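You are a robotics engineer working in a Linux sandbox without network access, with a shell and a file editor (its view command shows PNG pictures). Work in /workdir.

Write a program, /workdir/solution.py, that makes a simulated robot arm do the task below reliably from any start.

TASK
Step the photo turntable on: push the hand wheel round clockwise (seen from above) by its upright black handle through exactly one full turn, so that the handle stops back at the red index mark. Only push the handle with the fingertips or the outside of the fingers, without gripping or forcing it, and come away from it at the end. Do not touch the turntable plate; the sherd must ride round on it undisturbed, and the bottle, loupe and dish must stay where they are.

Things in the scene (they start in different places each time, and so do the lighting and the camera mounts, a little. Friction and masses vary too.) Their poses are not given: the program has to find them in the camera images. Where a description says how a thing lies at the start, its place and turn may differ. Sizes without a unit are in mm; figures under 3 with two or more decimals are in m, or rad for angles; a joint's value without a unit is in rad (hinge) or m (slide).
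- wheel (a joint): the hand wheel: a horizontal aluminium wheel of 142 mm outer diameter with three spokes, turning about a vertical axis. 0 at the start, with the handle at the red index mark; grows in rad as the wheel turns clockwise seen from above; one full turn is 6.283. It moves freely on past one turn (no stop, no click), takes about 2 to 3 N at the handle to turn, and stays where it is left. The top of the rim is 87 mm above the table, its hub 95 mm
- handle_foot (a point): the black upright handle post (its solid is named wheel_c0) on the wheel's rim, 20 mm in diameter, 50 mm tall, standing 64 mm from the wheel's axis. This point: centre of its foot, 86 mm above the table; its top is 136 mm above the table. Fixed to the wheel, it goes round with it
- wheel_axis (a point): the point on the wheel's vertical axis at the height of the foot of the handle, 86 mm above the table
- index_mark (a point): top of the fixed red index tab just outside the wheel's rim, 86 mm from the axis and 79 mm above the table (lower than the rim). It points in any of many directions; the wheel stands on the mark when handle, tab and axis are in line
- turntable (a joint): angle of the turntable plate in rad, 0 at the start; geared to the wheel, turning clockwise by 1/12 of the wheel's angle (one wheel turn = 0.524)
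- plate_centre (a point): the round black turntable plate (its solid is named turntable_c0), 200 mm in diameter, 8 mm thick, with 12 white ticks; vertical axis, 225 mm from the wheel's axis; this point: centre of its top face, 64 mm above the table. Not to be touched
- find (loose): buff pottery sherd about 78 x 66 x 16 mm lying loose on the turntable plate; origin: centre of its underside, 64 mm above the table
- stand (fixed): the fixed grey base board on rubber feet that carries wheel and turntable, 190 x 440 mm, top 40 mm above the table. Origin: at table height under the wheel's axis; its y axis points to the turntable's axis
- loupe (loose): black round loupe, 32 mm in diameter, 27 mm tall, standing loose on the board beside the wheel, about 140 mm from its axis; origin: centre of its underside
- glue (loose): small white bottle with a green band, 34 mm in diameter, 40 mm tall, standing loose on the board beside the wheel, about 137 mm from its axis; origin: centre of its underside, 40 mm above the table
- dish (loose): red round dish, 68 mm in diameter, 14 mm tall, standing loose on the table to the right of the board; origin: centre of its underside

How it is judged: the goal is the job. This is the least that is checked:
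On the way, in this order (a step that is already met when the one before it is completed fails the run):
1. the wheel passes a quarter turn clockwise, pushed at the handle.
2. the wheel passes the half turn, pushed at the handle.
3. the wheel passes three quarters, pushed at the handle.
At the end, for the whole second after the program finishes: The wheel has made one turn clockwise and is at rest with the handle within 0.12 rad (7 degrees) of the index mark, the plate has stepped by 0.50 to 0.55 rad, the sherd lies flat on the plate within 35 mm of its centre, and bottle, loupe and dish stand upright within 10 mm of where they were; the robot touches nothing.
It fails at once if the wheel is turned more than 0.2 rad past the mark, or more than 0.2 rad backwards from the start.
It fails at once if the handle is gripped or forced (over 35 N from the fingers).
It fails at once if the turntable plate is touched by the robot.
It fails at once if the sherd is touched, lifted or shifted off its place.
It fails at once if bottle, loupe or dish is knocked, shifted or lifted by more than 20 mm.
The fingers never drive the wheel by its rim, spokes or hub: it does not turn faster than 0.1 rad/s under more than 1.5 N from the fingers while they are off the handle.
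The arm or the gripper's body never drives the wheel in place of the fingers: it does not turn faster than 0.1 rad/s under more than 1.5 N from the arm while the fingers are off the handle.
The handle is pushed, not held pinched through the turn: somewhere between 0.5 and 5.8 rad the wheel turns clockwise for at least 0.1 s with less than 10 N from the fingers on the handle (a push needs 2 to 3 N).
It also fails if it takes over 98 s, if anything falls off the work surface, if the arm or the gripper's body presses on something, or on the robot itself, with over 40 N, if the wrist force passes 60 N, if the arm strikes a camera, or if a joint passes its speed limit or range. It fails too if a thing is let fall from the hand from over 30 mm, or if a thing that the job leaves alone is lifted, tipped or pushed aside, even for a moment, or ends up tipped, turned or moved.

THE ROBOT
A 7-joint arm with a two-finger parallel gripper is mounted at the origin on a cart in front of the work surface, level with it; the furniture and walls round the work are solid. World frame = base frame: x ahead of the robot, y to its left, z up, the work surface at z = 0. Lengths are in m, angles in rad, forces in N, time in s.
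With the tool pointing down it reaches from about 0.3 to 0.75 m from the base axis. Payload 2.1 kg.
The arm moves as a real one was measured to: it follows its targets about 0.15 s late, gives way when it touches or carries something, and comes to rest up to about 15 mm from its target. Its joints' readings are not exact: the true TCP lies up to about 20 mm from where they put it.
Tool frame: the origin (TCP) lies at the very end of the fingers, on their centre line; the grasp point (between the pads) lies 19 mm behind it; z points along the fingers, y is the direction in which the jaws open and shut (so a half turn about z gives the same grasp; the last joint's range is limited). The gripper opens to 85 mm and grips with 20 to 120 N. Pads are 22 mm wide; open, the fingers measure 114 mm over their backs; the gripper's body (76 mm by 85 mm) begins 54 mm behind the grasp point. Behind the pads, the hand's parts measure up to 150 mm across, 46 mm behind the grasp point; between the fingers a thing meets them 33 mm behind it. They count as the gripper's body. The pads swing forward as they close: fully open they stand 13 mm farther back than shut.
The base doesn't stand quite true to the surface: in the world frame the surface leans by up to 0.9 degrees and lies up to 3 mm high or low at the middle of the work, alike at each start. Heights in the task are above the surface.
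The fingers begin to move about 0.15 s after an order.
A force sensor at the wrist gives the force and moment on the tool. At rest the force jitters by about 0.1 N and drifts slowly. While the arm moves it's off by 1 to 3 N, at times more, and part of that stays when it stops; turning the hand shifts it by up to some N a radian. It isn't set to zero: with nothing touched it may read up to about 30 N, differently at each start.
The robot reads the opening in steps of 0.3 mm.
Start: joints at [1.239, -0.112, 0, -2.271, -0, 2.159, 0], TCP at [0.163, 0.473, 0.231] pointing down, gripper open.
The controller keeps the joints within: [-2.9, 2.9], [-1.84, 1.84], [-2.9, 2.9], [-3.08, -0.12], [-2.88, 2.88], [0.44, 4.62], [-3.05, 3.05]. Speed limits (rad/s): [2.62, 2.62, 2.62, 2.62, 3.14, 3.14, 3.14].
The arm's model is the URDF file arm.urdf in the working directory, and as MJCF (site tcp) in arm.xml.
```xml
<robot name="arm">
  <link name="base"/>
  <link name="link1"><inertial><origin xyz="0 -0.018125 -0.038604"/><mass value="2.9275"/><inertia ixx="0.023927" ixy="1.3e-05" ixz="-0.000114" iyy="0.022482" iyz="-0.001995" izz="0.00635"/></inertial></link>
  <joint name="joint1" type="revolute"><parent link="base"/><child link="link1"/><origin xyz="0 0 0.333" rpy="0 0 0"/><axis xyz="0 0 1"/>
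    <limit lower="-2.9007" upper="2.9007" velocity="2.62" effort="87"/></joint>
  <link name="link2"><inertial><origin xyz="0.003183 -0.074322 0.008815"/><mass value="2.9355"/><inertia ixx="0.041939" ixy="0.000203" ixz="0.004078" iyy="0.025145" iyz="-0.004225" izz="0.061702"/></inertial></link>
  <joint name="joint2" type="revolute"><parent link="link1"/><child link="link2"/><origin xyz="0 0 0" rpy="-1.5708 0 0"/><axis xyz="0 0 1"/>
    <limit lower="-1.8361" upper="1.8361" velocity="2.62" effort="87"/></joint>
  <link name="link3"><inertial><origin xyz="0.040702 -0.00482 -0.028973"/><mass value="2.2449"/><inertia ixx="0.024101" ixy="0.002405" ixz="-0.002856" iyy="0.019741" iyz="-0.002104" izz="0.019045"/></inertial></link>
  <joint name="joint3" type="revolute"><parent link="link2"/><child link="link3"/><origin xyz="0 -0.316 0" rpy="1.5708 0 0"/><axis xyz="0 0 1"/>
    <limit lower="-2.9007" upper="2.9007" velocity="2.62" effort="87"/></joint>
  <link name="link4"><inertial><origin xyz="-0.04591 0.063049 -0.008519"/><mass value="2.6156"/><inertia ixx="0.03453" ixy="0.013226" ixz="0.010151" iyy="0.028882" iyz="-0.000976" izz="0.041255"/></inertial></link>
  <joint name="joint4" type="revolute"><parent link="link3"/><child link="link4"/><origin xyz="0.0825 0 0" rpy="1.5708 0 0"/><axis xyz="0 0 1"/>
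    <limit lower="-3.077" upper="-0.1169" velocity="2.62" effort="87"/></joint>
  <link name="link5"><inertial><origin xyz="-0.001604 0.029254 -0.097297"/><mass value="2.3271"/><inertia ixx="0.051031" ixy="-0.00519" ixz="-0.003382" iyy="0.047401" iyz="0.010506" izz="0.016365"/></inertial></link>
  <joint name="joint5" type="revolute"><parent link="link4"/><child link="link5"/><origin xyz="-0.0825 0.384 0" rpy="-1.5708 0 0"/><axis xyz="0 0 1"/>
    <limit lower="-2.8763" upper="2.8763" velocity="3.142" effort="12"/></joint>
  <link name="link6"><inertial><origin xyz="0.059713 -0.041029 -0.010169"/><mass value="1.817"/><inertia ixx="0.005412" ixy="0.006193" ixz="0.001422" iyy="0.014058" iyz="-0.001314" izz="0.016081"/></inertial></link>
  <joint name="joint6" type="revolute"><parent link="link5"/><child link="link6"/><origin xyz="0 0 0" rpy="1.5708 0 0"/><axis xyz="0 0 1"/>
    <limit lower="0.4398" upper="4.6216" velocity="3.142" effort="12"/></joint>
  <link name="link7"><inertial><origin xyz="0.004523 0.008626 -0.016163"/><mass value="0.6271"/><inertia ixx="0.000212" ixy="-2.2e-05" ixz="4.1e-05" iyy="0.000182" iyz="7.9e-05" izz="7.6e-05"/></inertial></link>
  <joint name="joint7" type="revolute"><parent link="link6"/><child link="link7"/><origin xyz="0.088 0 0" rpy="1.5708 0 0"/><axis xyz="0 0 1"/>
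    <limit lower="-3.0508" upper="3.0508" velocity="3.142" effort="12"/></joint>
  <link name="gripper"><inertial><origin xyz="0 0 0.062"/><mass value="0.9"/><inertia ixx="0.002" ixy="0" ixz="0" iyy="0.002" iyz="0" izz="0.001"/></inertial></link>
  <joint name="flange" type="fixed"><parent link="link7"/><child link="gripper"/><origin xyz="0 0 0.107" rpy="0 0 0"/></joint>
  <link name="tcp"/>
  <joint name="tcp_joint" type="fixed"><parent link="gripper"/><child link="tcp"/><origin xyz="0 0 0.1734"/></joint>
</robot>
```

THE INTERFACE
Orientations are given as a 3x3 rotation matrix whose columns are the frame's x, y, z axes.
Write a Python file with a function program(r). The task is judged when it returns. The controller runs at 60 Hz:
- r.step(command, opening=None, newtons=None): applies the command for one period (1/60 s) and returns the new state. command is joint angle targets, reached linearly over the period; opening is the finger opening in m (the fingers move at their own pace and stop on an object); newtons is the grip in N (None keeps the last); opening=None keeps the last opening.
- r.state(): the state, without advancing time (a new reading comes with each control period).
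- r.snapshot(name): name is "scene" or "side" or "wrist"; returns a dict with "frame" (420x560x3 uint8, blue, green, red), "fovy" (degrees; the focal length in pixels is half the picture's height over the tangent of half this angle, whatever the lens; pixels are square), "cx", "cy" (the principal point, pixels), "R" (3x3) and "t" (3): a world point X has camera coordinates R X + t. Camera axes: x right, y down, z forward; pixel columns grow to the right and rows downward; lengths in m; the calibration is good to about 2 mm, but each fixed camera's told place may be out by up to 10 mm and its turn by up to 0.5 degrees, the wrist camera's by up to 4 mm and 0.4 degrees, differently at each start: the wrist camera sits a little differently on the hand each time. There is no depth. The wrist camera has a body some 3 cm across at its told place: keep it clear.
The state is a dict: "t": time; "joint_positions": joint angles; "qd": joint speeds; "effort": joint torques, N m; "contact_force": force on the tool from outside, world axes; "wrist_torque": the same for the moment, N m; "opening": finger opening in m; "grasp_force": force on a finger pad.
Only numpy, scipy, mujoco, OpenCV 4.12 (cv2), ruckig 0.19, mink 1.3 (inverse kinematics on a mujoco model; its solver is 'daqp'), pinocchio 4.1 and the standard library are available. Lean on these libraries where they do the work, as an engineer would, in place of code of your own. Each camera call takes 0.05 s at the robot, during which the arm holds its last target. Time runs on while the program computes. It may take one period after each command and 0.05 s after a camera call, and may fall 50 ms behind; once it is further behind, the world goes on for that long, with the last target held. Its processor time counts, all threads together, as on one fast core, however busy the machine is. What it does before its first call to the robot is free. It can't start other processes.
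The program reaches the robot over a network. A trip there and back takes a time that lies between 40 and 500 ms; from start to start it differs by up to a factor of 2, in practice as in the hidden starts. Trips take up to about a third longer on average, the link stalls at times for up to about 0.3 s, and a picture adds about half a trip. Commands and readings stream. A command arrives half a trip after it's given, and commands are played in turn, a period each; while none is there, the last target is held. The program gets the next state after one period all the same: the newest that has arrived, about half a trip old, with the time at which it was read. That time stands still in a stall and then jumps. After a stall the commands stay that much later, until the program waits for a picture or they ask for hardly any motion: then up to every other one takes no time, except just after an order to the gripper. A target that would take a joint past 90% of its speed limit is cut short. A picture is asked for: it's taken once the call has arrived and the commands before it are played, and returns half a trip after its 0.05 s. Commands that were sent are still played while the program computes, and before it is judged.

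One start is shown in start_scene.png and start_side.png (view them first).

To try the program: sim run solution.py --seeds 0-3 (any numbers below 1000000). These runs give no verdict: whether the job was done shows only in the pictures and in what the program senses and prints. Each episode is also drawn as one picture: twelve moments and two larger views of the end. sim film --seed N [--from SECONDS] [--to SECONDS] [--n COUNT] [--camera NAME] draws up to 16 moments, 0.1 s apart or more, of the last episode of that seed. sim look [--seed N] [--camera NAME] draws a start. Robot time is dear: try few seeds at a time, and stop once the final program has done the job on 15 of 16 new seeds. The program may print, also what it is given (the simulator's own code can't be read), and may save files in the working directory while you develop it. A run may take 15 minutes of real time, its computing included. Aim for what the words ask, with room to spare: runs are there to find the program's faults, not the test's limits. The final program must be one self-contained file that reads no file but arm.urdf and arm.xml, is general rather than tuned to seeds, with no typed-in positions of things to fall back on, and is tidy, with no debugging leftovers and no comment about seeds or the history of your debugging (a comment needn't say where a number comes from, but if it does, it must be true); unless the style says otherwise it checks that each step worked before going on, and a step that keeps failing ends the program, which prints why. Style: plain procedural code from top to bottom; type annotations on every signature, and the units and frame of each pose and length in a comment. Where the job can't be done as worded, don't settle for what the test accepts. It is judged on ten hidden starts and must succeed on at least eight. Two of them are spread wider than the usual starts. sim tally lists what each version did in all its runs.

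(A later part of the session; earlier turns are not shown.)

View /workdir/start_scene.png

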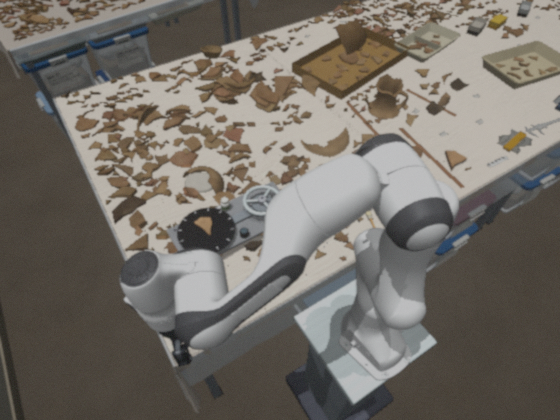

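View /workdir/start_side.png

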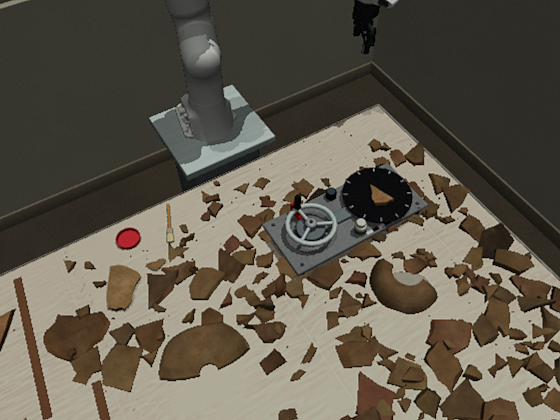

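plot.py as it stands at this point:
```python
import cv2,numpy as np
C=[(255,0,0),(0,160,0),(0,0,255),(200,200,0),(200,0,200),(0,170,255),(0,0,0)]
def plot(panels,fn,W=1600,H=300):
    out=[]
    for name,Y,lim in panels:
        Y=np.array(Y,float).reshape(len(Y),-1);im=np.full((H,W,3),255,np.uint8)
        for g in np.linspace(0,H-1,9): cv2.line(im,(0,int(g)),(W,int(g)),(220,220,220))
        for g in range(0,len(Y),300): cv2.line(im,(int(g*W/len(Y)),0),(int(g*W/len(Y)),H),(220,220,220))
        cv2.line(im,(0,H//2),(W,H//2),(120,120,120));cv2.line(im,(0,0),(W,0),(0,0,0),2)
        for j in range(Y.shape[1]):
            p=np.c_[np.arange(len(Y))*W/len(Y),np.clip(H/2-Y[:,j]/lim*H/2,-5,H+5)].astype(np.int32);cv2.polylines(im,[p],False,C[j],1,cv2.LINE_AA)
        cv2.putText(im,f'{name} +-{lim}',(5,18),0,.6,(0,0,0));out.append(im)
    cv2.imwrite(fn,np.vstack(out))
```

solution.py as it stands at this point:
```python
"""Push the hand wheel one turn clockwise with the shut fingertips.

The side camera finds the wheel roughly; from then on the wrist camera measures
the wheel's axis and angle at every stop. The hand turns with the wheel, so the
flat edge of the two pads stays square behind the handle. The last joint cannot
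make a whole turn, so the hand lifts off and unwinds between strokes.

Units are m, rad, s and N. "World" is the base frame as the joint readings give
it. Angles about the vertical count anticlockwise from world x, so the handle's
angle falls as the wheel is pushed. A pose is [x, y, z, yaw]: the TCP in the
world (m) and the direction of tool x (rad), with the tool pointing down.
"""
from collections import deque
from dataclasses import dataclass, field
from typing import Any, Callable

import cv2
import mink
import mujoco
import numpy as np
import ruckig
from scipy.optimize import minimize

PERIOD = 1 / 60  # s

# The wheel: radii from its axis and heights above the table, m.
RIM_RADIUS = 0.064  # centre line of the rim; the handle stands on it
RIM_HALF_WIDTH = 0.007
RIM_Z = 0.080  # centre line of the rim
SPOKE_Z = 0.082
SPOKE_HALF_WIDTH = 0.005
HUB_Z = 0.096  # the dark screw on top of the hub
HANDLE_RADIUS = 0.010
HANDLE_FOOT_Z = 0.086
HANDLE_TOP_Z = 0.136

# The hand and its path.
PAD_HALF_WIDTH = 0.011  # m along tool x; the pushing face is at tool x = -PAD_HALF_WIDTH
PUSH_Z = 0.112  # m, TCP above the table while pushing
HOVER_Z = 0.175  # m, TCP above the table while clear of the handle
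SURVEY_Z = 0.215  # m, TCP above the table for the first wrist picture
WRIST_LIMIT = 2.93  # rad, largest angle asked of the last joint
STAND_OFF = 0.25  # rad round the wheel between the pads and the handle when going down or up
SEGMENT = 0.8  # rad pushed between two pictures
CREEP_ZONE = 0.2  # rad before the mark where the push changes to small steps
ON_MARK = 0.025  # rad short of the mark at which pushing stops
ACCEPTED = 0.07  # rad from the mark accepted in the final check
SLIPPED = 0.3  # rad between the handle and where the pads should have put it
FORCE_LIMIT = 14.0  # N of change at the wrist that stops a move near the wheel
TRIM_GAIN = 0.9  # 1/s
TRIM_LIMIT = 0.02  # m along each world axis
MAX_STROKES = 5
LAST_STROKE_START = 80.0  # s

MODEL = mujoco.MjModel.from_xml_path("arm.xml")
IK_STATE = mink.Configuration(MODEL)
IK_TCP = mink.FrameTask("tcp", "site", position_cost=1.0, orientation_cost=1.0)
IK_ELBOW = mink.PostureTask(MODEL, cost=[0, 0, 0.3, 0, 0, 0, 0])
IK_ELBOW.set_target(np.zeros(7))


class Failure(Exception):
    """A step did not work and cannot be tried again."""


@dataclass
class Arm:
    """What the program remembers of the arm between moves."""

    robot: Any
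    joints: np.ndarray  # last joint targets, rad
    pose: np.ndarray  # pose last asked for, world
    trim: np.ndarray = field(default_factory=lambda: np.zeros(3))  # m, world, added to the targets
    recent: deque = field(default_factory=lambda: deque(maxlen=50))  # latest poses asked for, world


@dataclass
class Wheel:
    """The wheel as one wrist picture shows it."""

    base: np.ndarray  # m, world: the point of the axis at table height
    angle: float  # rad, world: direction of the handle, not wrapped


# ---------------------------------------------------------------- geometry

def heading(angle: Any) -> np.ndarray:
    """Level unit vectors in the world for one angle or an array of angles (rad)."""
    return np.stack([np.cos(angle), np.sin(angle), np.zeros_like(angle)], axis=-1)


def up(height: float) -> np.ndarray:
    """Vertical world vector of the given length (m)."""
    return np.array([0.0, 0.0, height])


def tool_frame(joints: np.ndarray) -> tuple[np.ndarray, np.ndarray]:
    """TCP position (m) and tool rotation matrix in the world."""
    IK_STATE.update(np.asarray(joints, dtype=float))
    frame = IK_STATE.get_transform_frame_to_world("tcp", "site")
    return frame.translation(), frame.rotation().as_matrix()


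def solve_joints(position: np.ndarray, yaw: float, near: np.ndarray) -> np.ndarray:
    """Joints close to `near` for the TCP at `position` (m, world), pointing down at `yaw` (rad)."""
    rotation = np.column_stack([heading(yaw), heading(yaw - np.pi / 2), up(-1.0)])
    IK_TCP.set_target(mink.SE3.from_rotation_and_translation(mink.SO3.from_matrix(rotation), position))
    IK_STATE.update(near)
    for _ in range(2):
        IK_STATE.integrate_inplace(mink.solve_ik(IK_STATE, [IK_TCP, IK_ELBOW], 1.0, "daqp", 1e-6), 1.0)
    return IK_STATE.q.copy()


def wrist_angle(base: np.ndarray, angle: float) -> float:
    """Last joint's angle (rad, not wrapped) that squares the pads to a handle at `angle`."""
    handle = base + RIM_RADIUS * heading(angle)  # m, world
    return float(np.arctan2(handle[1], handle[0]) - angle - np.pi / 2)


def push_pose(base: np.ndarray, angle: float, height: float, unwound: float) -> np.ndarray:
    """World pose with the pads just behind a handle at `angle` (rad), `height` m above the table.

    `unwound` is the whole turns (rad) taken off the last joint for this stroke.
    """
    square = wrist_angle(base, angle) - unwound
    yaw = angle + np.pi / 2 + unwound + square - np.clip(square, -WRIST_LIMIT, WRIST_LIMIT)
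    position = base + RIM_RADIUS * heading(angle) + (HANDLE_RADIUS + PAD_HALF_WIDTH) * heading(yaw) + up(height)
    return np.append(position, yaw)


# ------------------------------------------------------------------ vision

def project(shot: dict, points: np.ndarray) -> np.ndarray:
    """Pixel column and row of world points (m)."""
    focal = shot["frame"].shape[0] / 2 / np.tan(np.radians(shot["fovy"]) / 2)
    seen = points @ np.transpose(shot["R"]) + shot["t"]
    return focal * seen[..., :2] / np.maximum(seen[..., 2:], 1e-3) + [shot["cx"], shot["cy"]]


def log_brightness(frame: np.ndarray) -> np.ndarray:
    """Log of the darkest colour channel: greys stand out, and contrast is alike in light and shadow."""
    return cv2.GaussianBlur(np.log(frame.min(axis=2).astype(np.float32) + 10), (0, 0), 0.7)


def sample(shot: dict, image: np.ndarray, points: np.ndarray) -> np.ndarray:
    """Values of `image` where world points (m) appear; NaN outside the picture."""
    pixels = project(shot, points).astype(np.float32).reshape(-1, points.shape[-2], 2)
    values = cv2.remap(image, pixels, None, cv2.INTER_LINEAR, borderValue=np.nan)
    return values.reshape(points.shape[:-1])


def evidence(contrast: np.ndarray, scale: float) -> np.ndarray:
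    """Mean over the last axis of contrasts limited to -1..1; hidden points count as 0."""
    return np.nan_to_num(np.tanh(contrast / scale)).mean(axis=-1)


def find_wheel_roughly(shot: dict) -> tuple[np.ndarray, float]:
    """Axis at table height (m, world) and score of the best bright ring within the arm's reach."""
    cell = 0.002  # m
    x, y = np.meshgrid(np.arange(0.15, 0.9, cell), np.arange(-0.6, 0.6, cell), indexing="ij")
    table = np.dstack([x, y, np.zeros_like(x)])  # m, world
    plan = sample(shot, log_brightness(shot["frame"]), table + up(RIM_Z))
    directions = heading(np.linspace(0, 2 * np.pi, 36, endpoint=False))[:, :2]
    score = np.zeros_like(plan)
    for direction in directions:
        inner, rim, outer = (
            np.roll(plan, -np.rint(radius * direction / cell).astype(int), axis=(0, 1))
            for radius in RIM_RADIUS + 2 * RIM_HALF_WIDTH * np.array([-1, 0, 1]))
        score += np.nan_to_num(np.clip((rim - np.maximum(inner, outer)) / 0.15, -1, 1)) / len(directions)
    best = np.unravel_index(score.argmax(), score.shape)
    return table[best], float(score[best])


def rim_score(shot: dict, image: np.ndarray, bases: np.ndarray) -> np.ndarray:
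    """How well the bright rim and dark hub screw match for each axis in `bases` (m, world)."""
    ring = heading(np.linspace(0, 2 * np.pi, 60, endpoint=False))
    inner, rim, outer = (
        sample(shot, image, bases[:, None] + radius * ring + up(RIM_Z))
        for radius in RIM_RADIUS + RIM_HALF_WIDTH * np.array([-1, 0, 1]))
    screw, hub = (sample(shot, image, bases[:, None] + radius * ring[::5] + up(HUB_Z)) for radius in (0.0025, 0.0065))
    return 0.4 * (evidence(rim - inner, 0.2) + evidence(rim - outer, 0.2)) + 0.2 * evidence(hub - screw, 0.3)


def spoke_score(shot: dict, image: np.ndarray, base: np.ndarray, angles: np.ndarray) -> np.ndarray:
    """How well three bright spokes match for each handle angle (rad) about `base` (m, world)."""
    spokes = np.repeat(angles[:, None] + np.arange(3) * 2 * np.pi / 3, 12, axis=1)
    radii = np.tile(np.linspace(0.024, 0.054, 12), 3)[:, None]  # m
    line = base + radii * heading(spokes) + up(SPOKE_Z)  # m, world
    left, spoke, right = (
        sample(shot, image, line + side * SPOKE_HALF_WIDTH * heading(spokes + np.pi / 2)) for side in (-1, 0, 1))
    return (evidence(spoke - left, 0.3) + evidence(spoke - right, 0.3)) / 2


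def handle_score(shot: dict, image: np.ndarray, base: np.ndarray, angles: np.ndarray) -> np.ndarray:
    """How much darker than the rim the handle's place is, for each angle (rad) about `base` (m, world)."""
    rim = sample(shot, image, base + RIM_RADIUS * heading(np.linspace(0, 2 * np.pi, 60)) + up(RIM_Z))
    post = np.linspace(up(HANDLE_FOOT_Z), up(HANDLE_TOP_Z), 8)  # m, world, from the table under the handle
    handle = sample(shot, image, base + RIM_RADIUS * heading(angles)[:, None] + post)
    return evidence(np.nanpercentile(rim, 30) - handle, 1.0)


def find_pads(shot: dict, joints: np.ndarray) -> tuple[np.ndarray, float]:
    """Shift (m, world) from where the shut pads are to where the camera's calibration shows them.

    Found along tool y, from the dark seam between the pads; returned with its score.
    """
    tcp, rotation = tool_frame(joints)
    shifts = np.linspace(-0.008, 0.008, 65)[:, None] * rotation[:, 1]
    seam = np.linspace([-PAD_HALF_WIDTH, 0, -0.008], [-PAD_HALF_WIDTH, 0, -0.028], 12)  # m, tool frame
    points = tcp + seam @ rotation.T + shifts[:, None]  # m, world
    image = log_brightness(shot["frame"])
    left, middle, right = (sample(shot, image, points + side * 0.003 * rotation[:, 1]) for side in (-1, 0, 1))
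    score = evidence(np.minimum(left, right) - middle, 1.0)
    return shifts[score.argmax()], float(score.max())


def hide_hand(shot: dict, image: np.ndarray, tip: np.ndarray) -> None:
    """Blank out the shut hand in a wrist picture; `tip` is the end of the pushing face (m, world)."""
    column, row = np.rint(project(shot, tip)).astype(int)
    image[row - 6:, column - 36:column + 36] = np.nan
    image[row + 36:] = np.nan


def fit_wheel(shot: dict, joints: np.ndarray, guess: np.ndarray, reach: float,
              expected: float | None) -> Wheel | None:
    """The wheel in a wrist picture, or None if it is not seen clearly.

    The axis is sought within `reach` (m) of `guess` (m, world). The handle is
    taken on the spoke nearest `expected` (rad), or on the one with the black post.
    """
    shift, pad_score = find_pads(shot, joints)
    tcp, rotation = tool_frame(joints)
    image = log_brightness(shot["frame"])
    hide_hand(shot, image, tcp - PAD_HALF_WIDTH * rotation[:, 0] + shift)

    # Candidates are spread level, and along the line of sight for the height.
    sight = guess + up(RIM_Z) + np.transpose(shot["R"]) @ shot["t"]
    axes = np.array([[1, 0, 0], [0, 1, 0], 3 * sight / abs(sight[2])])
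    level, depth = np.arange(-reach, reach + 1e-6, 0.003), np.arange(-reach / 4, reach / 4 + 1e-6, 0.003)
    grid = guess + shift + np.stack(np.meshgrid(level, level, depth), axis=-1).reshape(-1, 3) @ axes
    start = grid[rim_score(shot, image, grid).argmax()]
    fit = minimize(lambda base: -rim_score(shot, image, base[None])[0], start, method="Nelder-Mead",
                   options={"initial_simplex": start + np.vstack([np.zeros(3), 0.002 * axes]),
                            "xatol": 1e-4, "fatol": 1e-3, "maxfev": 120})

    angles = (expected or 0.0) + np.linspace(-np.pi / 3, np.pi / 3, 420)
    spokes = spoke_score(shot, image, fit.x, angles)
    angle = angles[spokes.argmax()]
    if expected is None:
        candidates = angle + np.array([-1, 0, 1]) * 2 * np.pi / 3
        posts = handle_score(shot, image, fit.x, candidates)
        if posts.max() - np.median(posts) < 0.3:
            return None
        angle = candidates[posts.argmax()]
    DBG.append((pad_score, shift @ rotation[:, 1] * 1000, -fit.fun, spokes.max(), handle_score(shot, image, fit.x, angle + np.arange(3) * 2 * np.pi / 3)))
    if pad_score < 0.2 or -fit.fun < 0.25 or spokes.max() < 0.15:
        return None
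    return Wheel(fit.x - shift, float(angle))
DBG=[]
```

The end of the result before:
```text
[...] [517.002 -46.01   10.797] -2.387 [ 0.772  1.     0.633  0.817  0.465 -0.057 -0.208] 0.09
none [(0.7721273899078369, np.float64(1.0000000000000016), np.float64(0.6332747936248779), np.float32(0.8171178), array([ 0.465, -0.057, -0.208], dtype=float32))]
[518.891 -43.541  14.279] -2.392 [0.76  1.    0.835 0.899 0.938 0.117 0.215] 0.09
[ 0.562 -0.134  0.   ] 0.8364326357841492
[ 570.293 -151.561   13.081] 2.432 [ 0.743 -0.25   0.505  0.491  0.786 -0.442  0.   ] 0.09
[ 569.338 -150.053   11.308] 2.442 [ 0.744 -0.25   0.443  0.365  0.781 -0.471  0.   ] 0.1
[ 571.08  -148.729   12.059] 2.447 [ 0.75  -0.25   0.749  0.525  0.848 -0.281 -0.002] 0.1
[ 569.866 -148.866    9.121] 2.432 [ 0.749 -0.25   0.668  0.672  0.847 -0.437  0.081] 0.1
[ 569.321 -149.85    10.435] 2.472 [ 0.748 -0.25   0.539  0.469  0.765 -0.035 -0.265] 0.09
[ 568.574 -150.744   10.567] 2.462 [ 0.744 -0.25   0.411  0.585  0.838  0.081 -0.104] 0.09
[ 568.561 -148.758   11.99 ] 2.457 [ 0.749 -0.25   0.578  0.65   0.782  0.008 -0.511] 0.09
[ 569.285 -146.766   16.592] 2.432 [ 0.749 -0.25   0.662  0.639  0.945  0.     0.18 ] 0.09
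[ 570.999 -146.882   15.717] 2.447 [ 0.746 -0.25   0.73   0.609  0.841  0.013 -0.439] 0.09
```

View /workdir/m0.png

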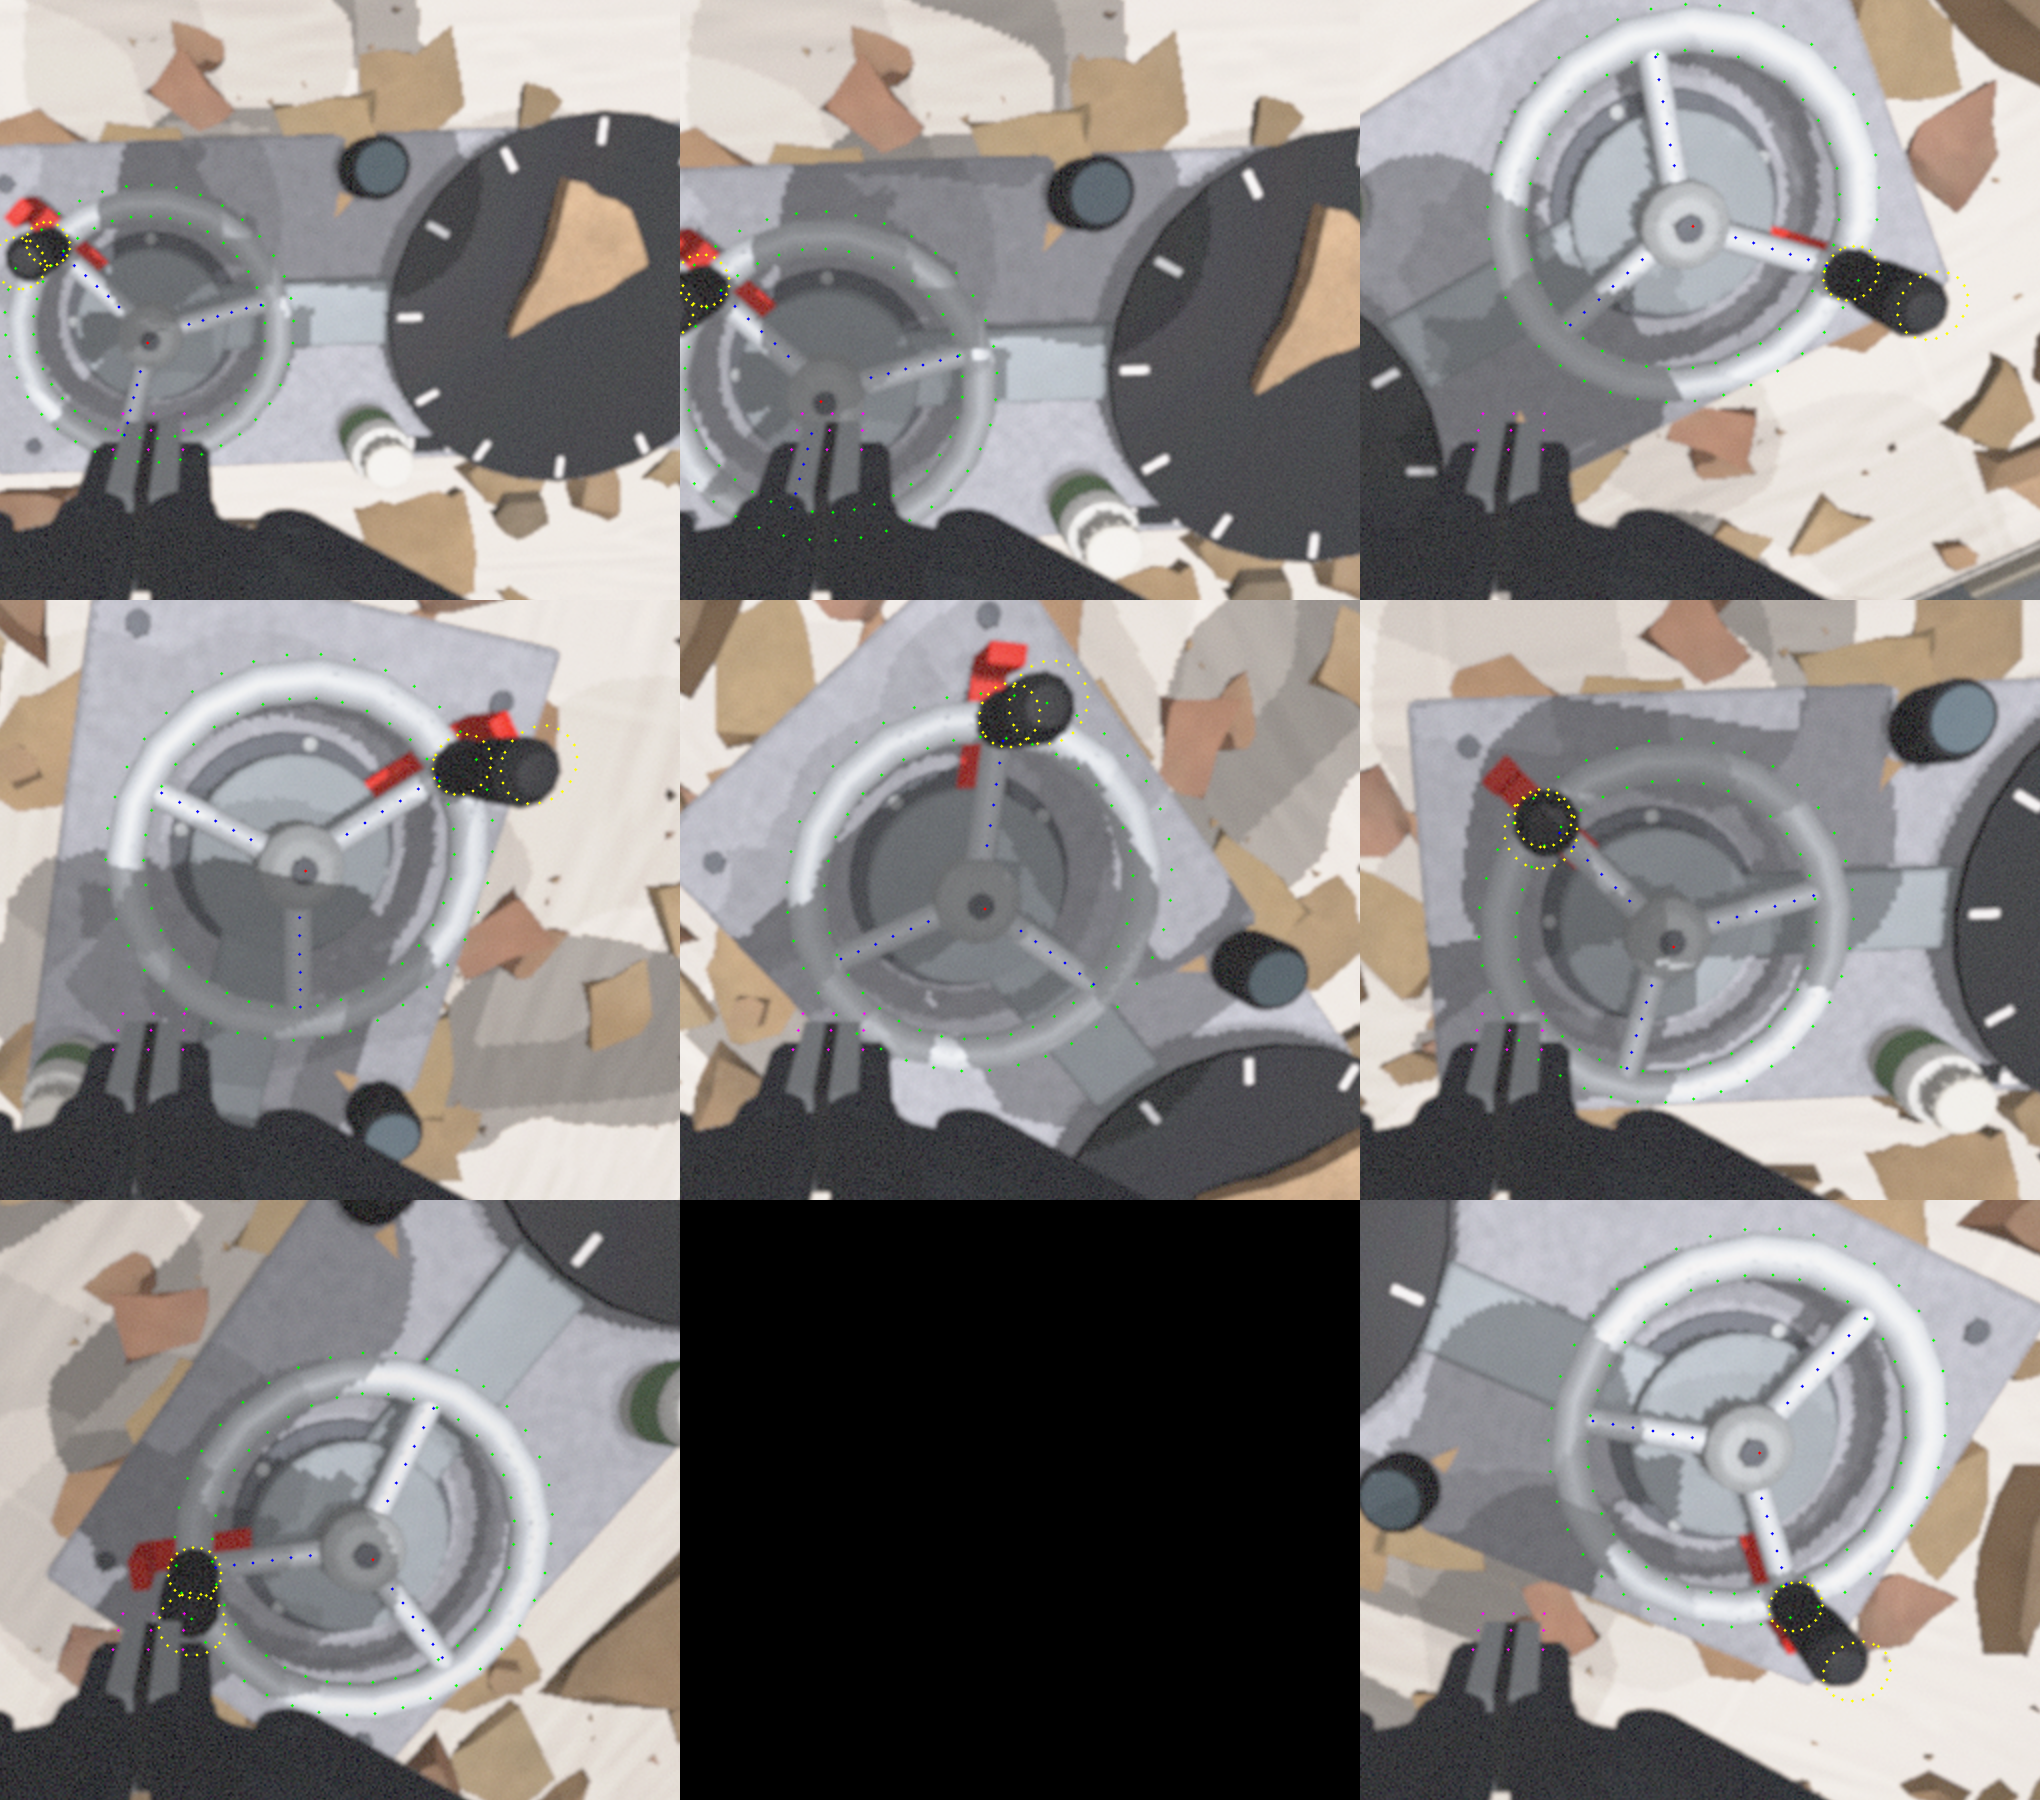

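```bash
cd /workdir; python - <<'E'
s=open('solution.py').read()
s=s[:s.index('def find_pads')]
s=s.replace('''PUSH_Z = 0.112 ''','''PUSH_Z = 0.108 ''').replace('HUB_Z = 0.096','HUB_Z = 0.095')
s=s.replace('''SEGMENT = 0.8 ''','''PUSH_RATE = 0.35  # rad/s of the wheel
SEGMENT = 0.7 ''')
s=s.replace('''SLIPPED = 0.3  # rad between the handle and where the pads should have put it
''','''MISPLACED = 0.012  # m, sideways or in height, at which the pads have lost the handle
''')
s=s.replace('''MAX_STROKES = 5
LAST_STROKE_START = 80.0  # s
''','''MAX_STROKES = 5
DEADLINE = 88.0  # s; no push starts later
''')
s=s.replace('''@dataclass
class Wheel:''','''@dataclass
class HandView:
    """Where the shut pads really are in the wrist picture."""

    shift: float  # m along camera x, added to the camera's calibration
    tip: np.ndarray  # pixel column and row of the end of the pushing face


@dataclass
class Wheel:''')
s+='''def find_pads(shot: dict, joints: np.ndarray) -> HandView | None:
    """Correct the wrist camera's sideways error from the dark seam between the shut pads."""
    tcp, rotation = tool_frame(joints)
    across = np.asarray(shot["R"])[0]  # camera x in the world
    shifts = np.linspace(-0.008, 0.008, 65)  # m
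    tip = tcp - PAD_HALF_WIDTH * rotation[:, 0]  # m, world
    seam = tip - np.linspace(0.008, 0.028, 12)[:, None] * rotation[:, 2]  # m, world
    image = log_brightness(shot["frame"])
    left, middle, right = (
        sample(shot, image, seam + (shifts + side)[:, None, None] * across) for side in (-0.003, 0, 0.003))
    score = evidence(np.minimum(left, right) - middle, 1.0)
    if score.max() < 0.2:
        return None
    shift = float(shifts[score.argmax()])
    return HandView(shift, np.rint(project(shot, tip + shift * across)).astype(int))


def fit_wheel(shot: dict, view: HandView, guess: np.ndarray, reach: float, expected: float | None) -> Wheel | None:
    """The wheel in a wrist picture, or None if it is not seen clearly.

    The axis is sought within `reach` (m) of `guess` (m, world). The handle is
    taken on the spoke nearest `expected` (rad), or else on the one with the black post.
    """
    shot = {**shot, "t": np.add(shot["t"], [view.shift, 0, 0])}
    image = log_brightness(shot["frame"])
    column, row = view.tip
    image[row - 4:, column - 36:column + 36] = np.nan  # the fingers
    image[row + 36:] = np.nan  # the rest of the hand

    # Candidates are spread level, and along the line of sight for the height.
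    sight = guess + up(RIM_Z) + np.transpose(shot["R"]) @ shot["t"]  # m, world
    axes = np.array([[1, 0, 0], [0, 1, 0], 2.5 * sight / abs(sight[2])])
    level = 0.003 * np.arange(-round(reach / 0.003), round(reach / 0.003) + 1)  # m
    depth = level[np.abs(level) < reach / 3.5]  # m
    grid = guess + np.stack(np.meshgrid(level, level, depth), axis=-1).reshape(-1, 3) @ axes
    start = grid[rim_score(shot, image, grid).argmax()]
    fit = minimize(lambda base: -rim_score(shot, image, base[None])[0], start, method="Nelder-Mead",
                   options={"initial_simplex": start + np.vstack([np.zeros(3), 0.002 * axes]),
                            "xatol": 1e-4, "fatol": 1e-3, "maxfev": 120})

    angles = (expected or 0.0) + np.linspace(-np.pi / 3, np.pi / 3, 420)
    spokes = spoke_score(shot, image, fit.x, angles)
    if -fit.fun < 0.2 or spokes.max() < 0.15:
        return None
    angle = angles[spokes.argmax()]
    if expected is None:
        candidates = angle + np.array([-1, 0, 1]) * 2 * np.pi / 3
        posts = handle_score(shot, image, fit.x, candidates)
        if posts.max() - np.median(posts) < 0.3:
            return None
        angle = candidates[posts.argmax()]
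    return Wheel(fit.x, float(angle))


# ------------------------------------------------------------------ motion

def command(arm: Arm, pose: np.ndarray, trimming: bool) -> dict:
    """Ask for a world pose for one period and return the new state.

    Joint friction keeps the arm off its targets, so the miss is slowly added to
    them. It is measured to the nearest recent pose, which leaves out the delay.
    """
    arm.pose = pose
    arm.recent.append(pose)
    arm.joints = solve_joints(pose[:3] + arm.trim, pose[3], arm.joints)
    state = arm.robot.step(arm.joints)
    if trimming:
        tcp, rotation = tool_frame(state["joint_positions"])
        recent = np.array(arm.recent)
        misses = recent[:, :3] - tcp  # m, world
        turns = np.linalg.norm(heading(recent[:, 3]) - rotation[:, 0], axis=1)  # rad, for small turns
        nearest = np.argmin(np.linalg.norm(misses, axis=1) ** 2 + (0.15 * turns) ** 2)
        arm.trim = np.clip(arm.trim + TRIM_GAIN * PERIOD * misses[nearest], -TRIM_LIMIT, TRIM_LIMIT)
    return state


def hold(arm: Arm, seconds: float) -> None:
    """Stay at the last pose while the arm settles."""
    for _ in range(round(seconds / PERIOD)):
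        command(arm, arm.pose, trimming=True)


def follow(arm: Arm, path: Callable[[float], np.ndarray], seconds: float, careful: bool) -> bool:
    """Run along `path` (0..1 to world poses) in `seconds` plus the ramps.

    A careful move is trimmed, and stops and returns False if the wrist force jumps.
    """
    limits = ruckig.InputParameter(1)
    limits.target_position = [1.0]
    limits.max_velocity = [1 / seconds]
    limits.max_acceleration = [3 / seconds]
    limits.max_jerk = [15 / seconds]
    profile = ruckig.Trajectory(1)
    ruckig.Ruckig(1).calculate(limits, profile)
    rest_force = np.array(arm.robot.state()["contact_force"])  # N, world
    for time in np.arange(PERIOD, profile.duration + PERIOD, PERIOD):
        state = command(arm, path(profile.at_time(min(time, profile.duration))[0][0]), trimming=careful)
        if careful and np.linalg.norm(state["contact_force"] - rest_force) > FORCE_LIMIT:
            print("Stopped: the hand met too much force.")
            return False
    return True


def move(arm: Arm, goal: np.ndarray, speed: float, careful: bool = False) -> bool:
    """Go straight to a world pose at up to `speed` (m/s); False if stopped by force."""
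    start = arm.pose
    seconds = max(np.linalg.norm(goal[:3] - start[:3]) / speed, abs(goal[3] - start[3]) / 1.7, 0.2)
    return follow(arm, lambda part: start + part * (goal - start), seconds, careful)


def sweep(arm: Arm, base: np.ndarray, start: float, end: float, unwound: float) -> bool:
    """Take the pads round the axis `base` (m, world) between two handle angles (rad); False if stopped by force."""
    offset = arm.pose - push_pose(base, start, PUSH_Z, unwound)  # left by the previous estimate of the axis

    def path(part: float) -> np.ndarray:
        return push_pose(base, start + part * (end - start), PUSH_Z, unwound) + (1 - part) * offset

    return follow(arm, path, max(abs(end - start) / PUSH_RATE, 0.5), careful=True)


def lift(arm: Arm, base: np.ndarray) -> None:
    """Rise straight up until clear of the handle; `base` is the axis at table height (m, world)."""
    move(arm, np.array([arm.pose[0], arm.pose[1], base[2] + HOVER_Z, arm.pose[3]]), 0.08)


# ------------------------------------------------------------------- steps

def locate_wheel(arm: Arm) -> np.ndarray:
    """Rough axis at table height (m, world) from a fixed camera."""
    for camera in ("side", "side", "scene"):
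        base, score = find_wheel_roughly(arm.robot.snapshot(camera))
        if score > 0.4:
            return base
    raise Failure("the fixed cameras do not show the wheel")


def survey(arm: Arm, rough: np.ndarray) -> tuple[HandView, Wheel]:
    """Shut the fingers and view the whole wheel from above its rough axis (m, world)."""
    arm.robot.step(arm.joints, 0.0, 20.0)
    for turn in (-np.pi / 2, np.pi / 2, -np.pi / 4):
        yaw = np.arctan2(rough[1], rough[0]) + turn
        move(arm, np.append(rough + 0.065 * heading(yaw) + up(SURVEY_Z), yaw), 0.25)
        hold(arm, 0.8)
        shot = arm.robot.snapshot("wrist")
        state = arm.robot.state()
        if state["opening"] > 0.003:
            raise Failure("the fingers do not shut")
        view = find_pads(shot, state["joint_positions"])
        wheel = view and fit_wheel(shot, view, rough, 0.042, None)
        if wheel:
            return view, wheel
    raise Failure("the wrist camera does not show the pads, wheel and handle")


def look(arm: Arm, view: HandView, base: np.ndarray, expected: float) -> Wheel | None:
    """Measure the wheel again, near the axis `base` (m, world) and the handle angle `expected` (rad)."""
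    for reach in (0.012, 0.024):  # m
        hold(arm, 0.3)
        wheel = fit_wheel(arm.robot.snapshot("wrist"), view, base, reach, expected)
        if wheel:
            return wheel
    print("The wheel is not clear in the wrist picture.")
    return None


def look_from_above(arm: Arm, view: HandView, wheel: Wheel) -> Wheel:
    """Measure the wheel with the hand clear of it, shifting the hand if the picture is poor."""
    for _ in range(3):
        seen = look(arm, view, wheel.base, wheel.angle)
        if seen:
            return seen
        move(arm, arm.pose + np.append(0.015 * heading(arm.pose[3]) + up(0.01), 0.0), 0.08)
    raise Failure("the wrist camera has lost the wheel")


def pads_angle(arm: Arm, wheel: Wheel) -> float | None:
    """Angle (rad, world) of a handle that would just touch the pads; None if they are not behind the real one."""
    tcp, rotation = tool_frame(arm.robot.state()["joint_positions"])
    x, y, z = tcp - (HANDLE_RADIUS + PAD_HALF_WIDTH) * rotation[:, 0] - wheel.base  # m, world, from the axis
    gap = (np.arctan2(y, x) - wheel.angle + np.pi) % (2 * np.pi) - np.pi  # rad
    if max(abs(np.hypot(x, y) - RIM_RADIUS), abs(z - PUSH_Z)) > MISPLACED or abs(gap) > 2 * STAND_OFF:
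        print("The pads are not behind the handle.")
        return None
    return wheel.angle + float(gap)


def push_along(arm: Arm, view: HandView, wheel: Wheel, goal: float, unwound: float) -> Wheel:
    """Push, looking between steps, until the handle is at `goal` (rad), the wrist is wound up or a check fails."""
    asked = wheel.angle + STAND_OFF  # rad, the handle angle that the pose last asked for belongs to
    expected = wheel.angle
    while arm.robot.state()["t"] < DEADLINE:
        seen = look(arm, view, wheel.base, expected)
        if seen is None:
            break
        wheel, expected = seen, seen.angle
        pads = pads_angle(arm, wheel)
        left = wheel.angle - goal  # rad
        room = np.pi - (wrist_angle(wheel.base, wheel.angle) - unwound)  # rad
        must_unwind = left > room + 0.2
        if pads is None or left < ON_MARK or (must_unwind and room < 0.1):
            break
        step = min(SEGMENT, max(left - CREEP_ZONE, 0.75 * min(left, CREEP_ZONE)), room if must_unwind else np.inf)
        if not sweep(arm, wheel.base, asked, pads - step, unwound):
            break
        asked = pads - step
        expected = min(asked, wheel.angle)
        if left - step < 1.5 * CREEP_ZONE:
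            hold(arm, 0.7)
    return Wheel(wheel.base, expected)


def stroke(arm: Arm, view: HandView, wheel: Wheel, goal: float) -> Wheel:
    """Go down behind the handle, push it towards `goal` (rad), come away and measure the wheel."""
    unwound = 2 * np.pi * np.floor((wrist_angle(wheel.base, wheel.angle) + np.pi + 0.15) / (2 * np.pi))
    move(arm, push_pose(wheel.base, wheel.angle + STAND_OFF, HOVER_Z, unwound), 0.15)
    hold(arm, 0.4)
    wheel = look_from_above(arm, view, wheel)
    if move(arm, push_pose(wheel.base, wheel.angle + STAND_OFF, PUSH_Z, unwound), 0.035, careful=True):
        wheel = push_along(arm, view, wheel, goal, unwound)
        move(arm, arm.pose + np.append(STAND_OFF * RIM_RADIUS * heading(arm.pose[3]), 0.0), 0.03)
    lift(arm, wheel.base)
    return look_from_above(arm, view, wheel)


def turn_wheel(arm: Arm) -> float:
    """Do the job and return how far the handle ends short of the mark (rad)."""
    view, wheel = survey(arm, locate_wheel(arm))
    goal = wheel.angle - 2 * np.pi  # the handle starts on the mark
    for _ in range(MAX_STROKES):
        wheel = stroke(arm, view, wheel, goal)
        left = wheel.angle - goal  # rad
        if left < -ACCEPTED:
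            raise Failure(f"the handle went {-left:.3f} rad past the mark")
        if left < ACCEPTED:
            return left
        if arm.robot.state()["t"] > DEADLINE - 10:
            break
    raise Failure(f"out of time or tries with {left:.3f} rad still to turn")


def program(r: Any) -> None:
    """Entry point: turn the wheel once and report the outcome."""
    joints = np.array(r.state()["joint_positions"])
    tcp, rotation = tool_frame(joints)
    arm = Arm(r, joints, np.append(tcp, np.arctan2(rotation[1, 0], rotation[0, 0])))
    try:
        left = turn_wheel(arm)
        print(f"Done: the wheel turned {2 * np.pi - left:.3f} rad clockwise.")
    except Failure as reason:
        print(f"Gave up: {reason}.")
'''
open('solution.py','w').write(s)
E
cat > wrap.py <<'E'

import pickle as _pk
_L=dict(steps=[],fits=[],pads=[]);_R=[None]
_cmd,_fit,_pa,_prog=command,fit_wheel,pads_angle,program
def command(arm,pose,trimming):
    s=_cmd(arm,pose,trimming);_L['steps'].append((pose,arm.trim,s));return s
def fit_wheel(shot,view,guess,reach,expected):
    w=_fit(shot,view,guess,reach,expected);st=_R[0].state()
    _L['fits'].append((shot,(view.shift,view.tip),guess,reach,expected,w and (w.base,w.angle),st,len(_L['steps'])));return w
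def program(r):
    _R[0]=r
    try:_prog(r)
    finally:
        b=_L['fits'][0][2];fn=f'data/r_{int(b[0]*1000)}_{int(b[1]*1000)}.pkl';_pk.dump(_L,open(fn,'wb'));print(fn)
E
cat > v3.py <<'E'
import solution as S,numpy as np,cv2,pickle,sys
from plot import plot
np.set_printoptions(precision=1,suppress=True,linewidth=170)
L=pickle.load(open(sys.argv[1],'rb'));ims=[];a0=L['fits'][0][5][1]
for sh,v,g,re,ex,w,st,n in L['fits']:
    sh={**sh,'t':sh['t']+[v[0],0,0]};im=(255*(sh['frame']/255.)**.7).astype(np.uint8);im=cv2.resize(im,None,fx=2,fy=2)
    if w:
        b,a=w;p,R=S.tool_frame(st['joint_positions']);x,y,z=p-.021*R[:,0]-b
        im0=S.log_brightness(sh['frame']);c,r=v[1];im0[r-4:,c-36:c+36]=np.nan;im0[r+36:]=np.nan
        print(f"t {st['t']:5.1f} turned {a0-a:6.3f} base {b*1000} rad {np.hypot(x,y)*1000-64:5.1f} z {z*1000:5.1f} gap {(np.arctan2(y,x)-a+np.pi)%(2*np.pi)-np.pi:6.3f} q7 {st['joint_positions'][6]:5.2f} sc {S.rim_score(sh,im0,b[None])[0]:.2f} {S.spoke_score(sh,im0,b,np.array([a]))[0]:.2f} F {st['contact_force']-L['fits'][0][6]['contact_force']}")
        def pts(P,c):
            for p in S.project(sh,np.array(P).reshape(-1,3)): cv2.circle(im,tuple(np.rint(p*2+.5).astype(int).tolist()),2,c,-1)
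        ring=S.heading(np.linspace(0,2*np.pi,30))
        for r in(.057,.071):pts(b+r*ring+S.up(.08),(0,255,0))
        for k in range(3):pts(b+np.linspace(.02,.056,4)[:,None]*S.heading(a+k*2.0944)+S.up(S.SPOKE_Z),(255,0,0))
    else: print('none',st['t'])
    ims.append(cv2.resize(im[100:700,300:1100],(400,300),interpolation=cv2.INTER_AREA))
ims+=[ims[0]*0]*(-len(ims)%5);cv2.imwrite('m.png',np.vstack([np.hstack(ims[i:i+5]) for i in range(0,len(ims),5)]))
E=[];k=0;fs=[f for f in L['fits'] if f[5]]
for i,(pose,trim,s) in enumerate(L['steps']):
    while k+1<len(fs) and fs[k+1][7]<=i:k+=1
    p,R=S.tool_frame(s['joint_positions']);x,y,z=p-.021*R[:,0]-fs[k][5][0];E.append((np.hypot(x,y)*1000-64,z*1000-108))
F=np.array([s[2]['contact_force'] for s in L['steps']])
plot([('radial,z',E,12),('trim',[s[1]*1000 for s in L['steps']],20),('F',F-F[0],8)],'p.png')
E
cat solution.py wrap.py > dev.py; sim run dev.py --seeds 3
```

```text
seed 3: ran (63.36 s, 0.23 s of it while the program computed)
  peaks (forces smoothed over 0.04 s; joint_speed as a share of its limit): {'wrist_N': 4.05, 'joint_speed': 0.54}
  printed:
    Done: the wheel turned 6.276 rad clockwise.
    data/r_562_-133.pkl
seed 3 drawn, picture: /workdir/pics/film_4_3.png
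1 run
```

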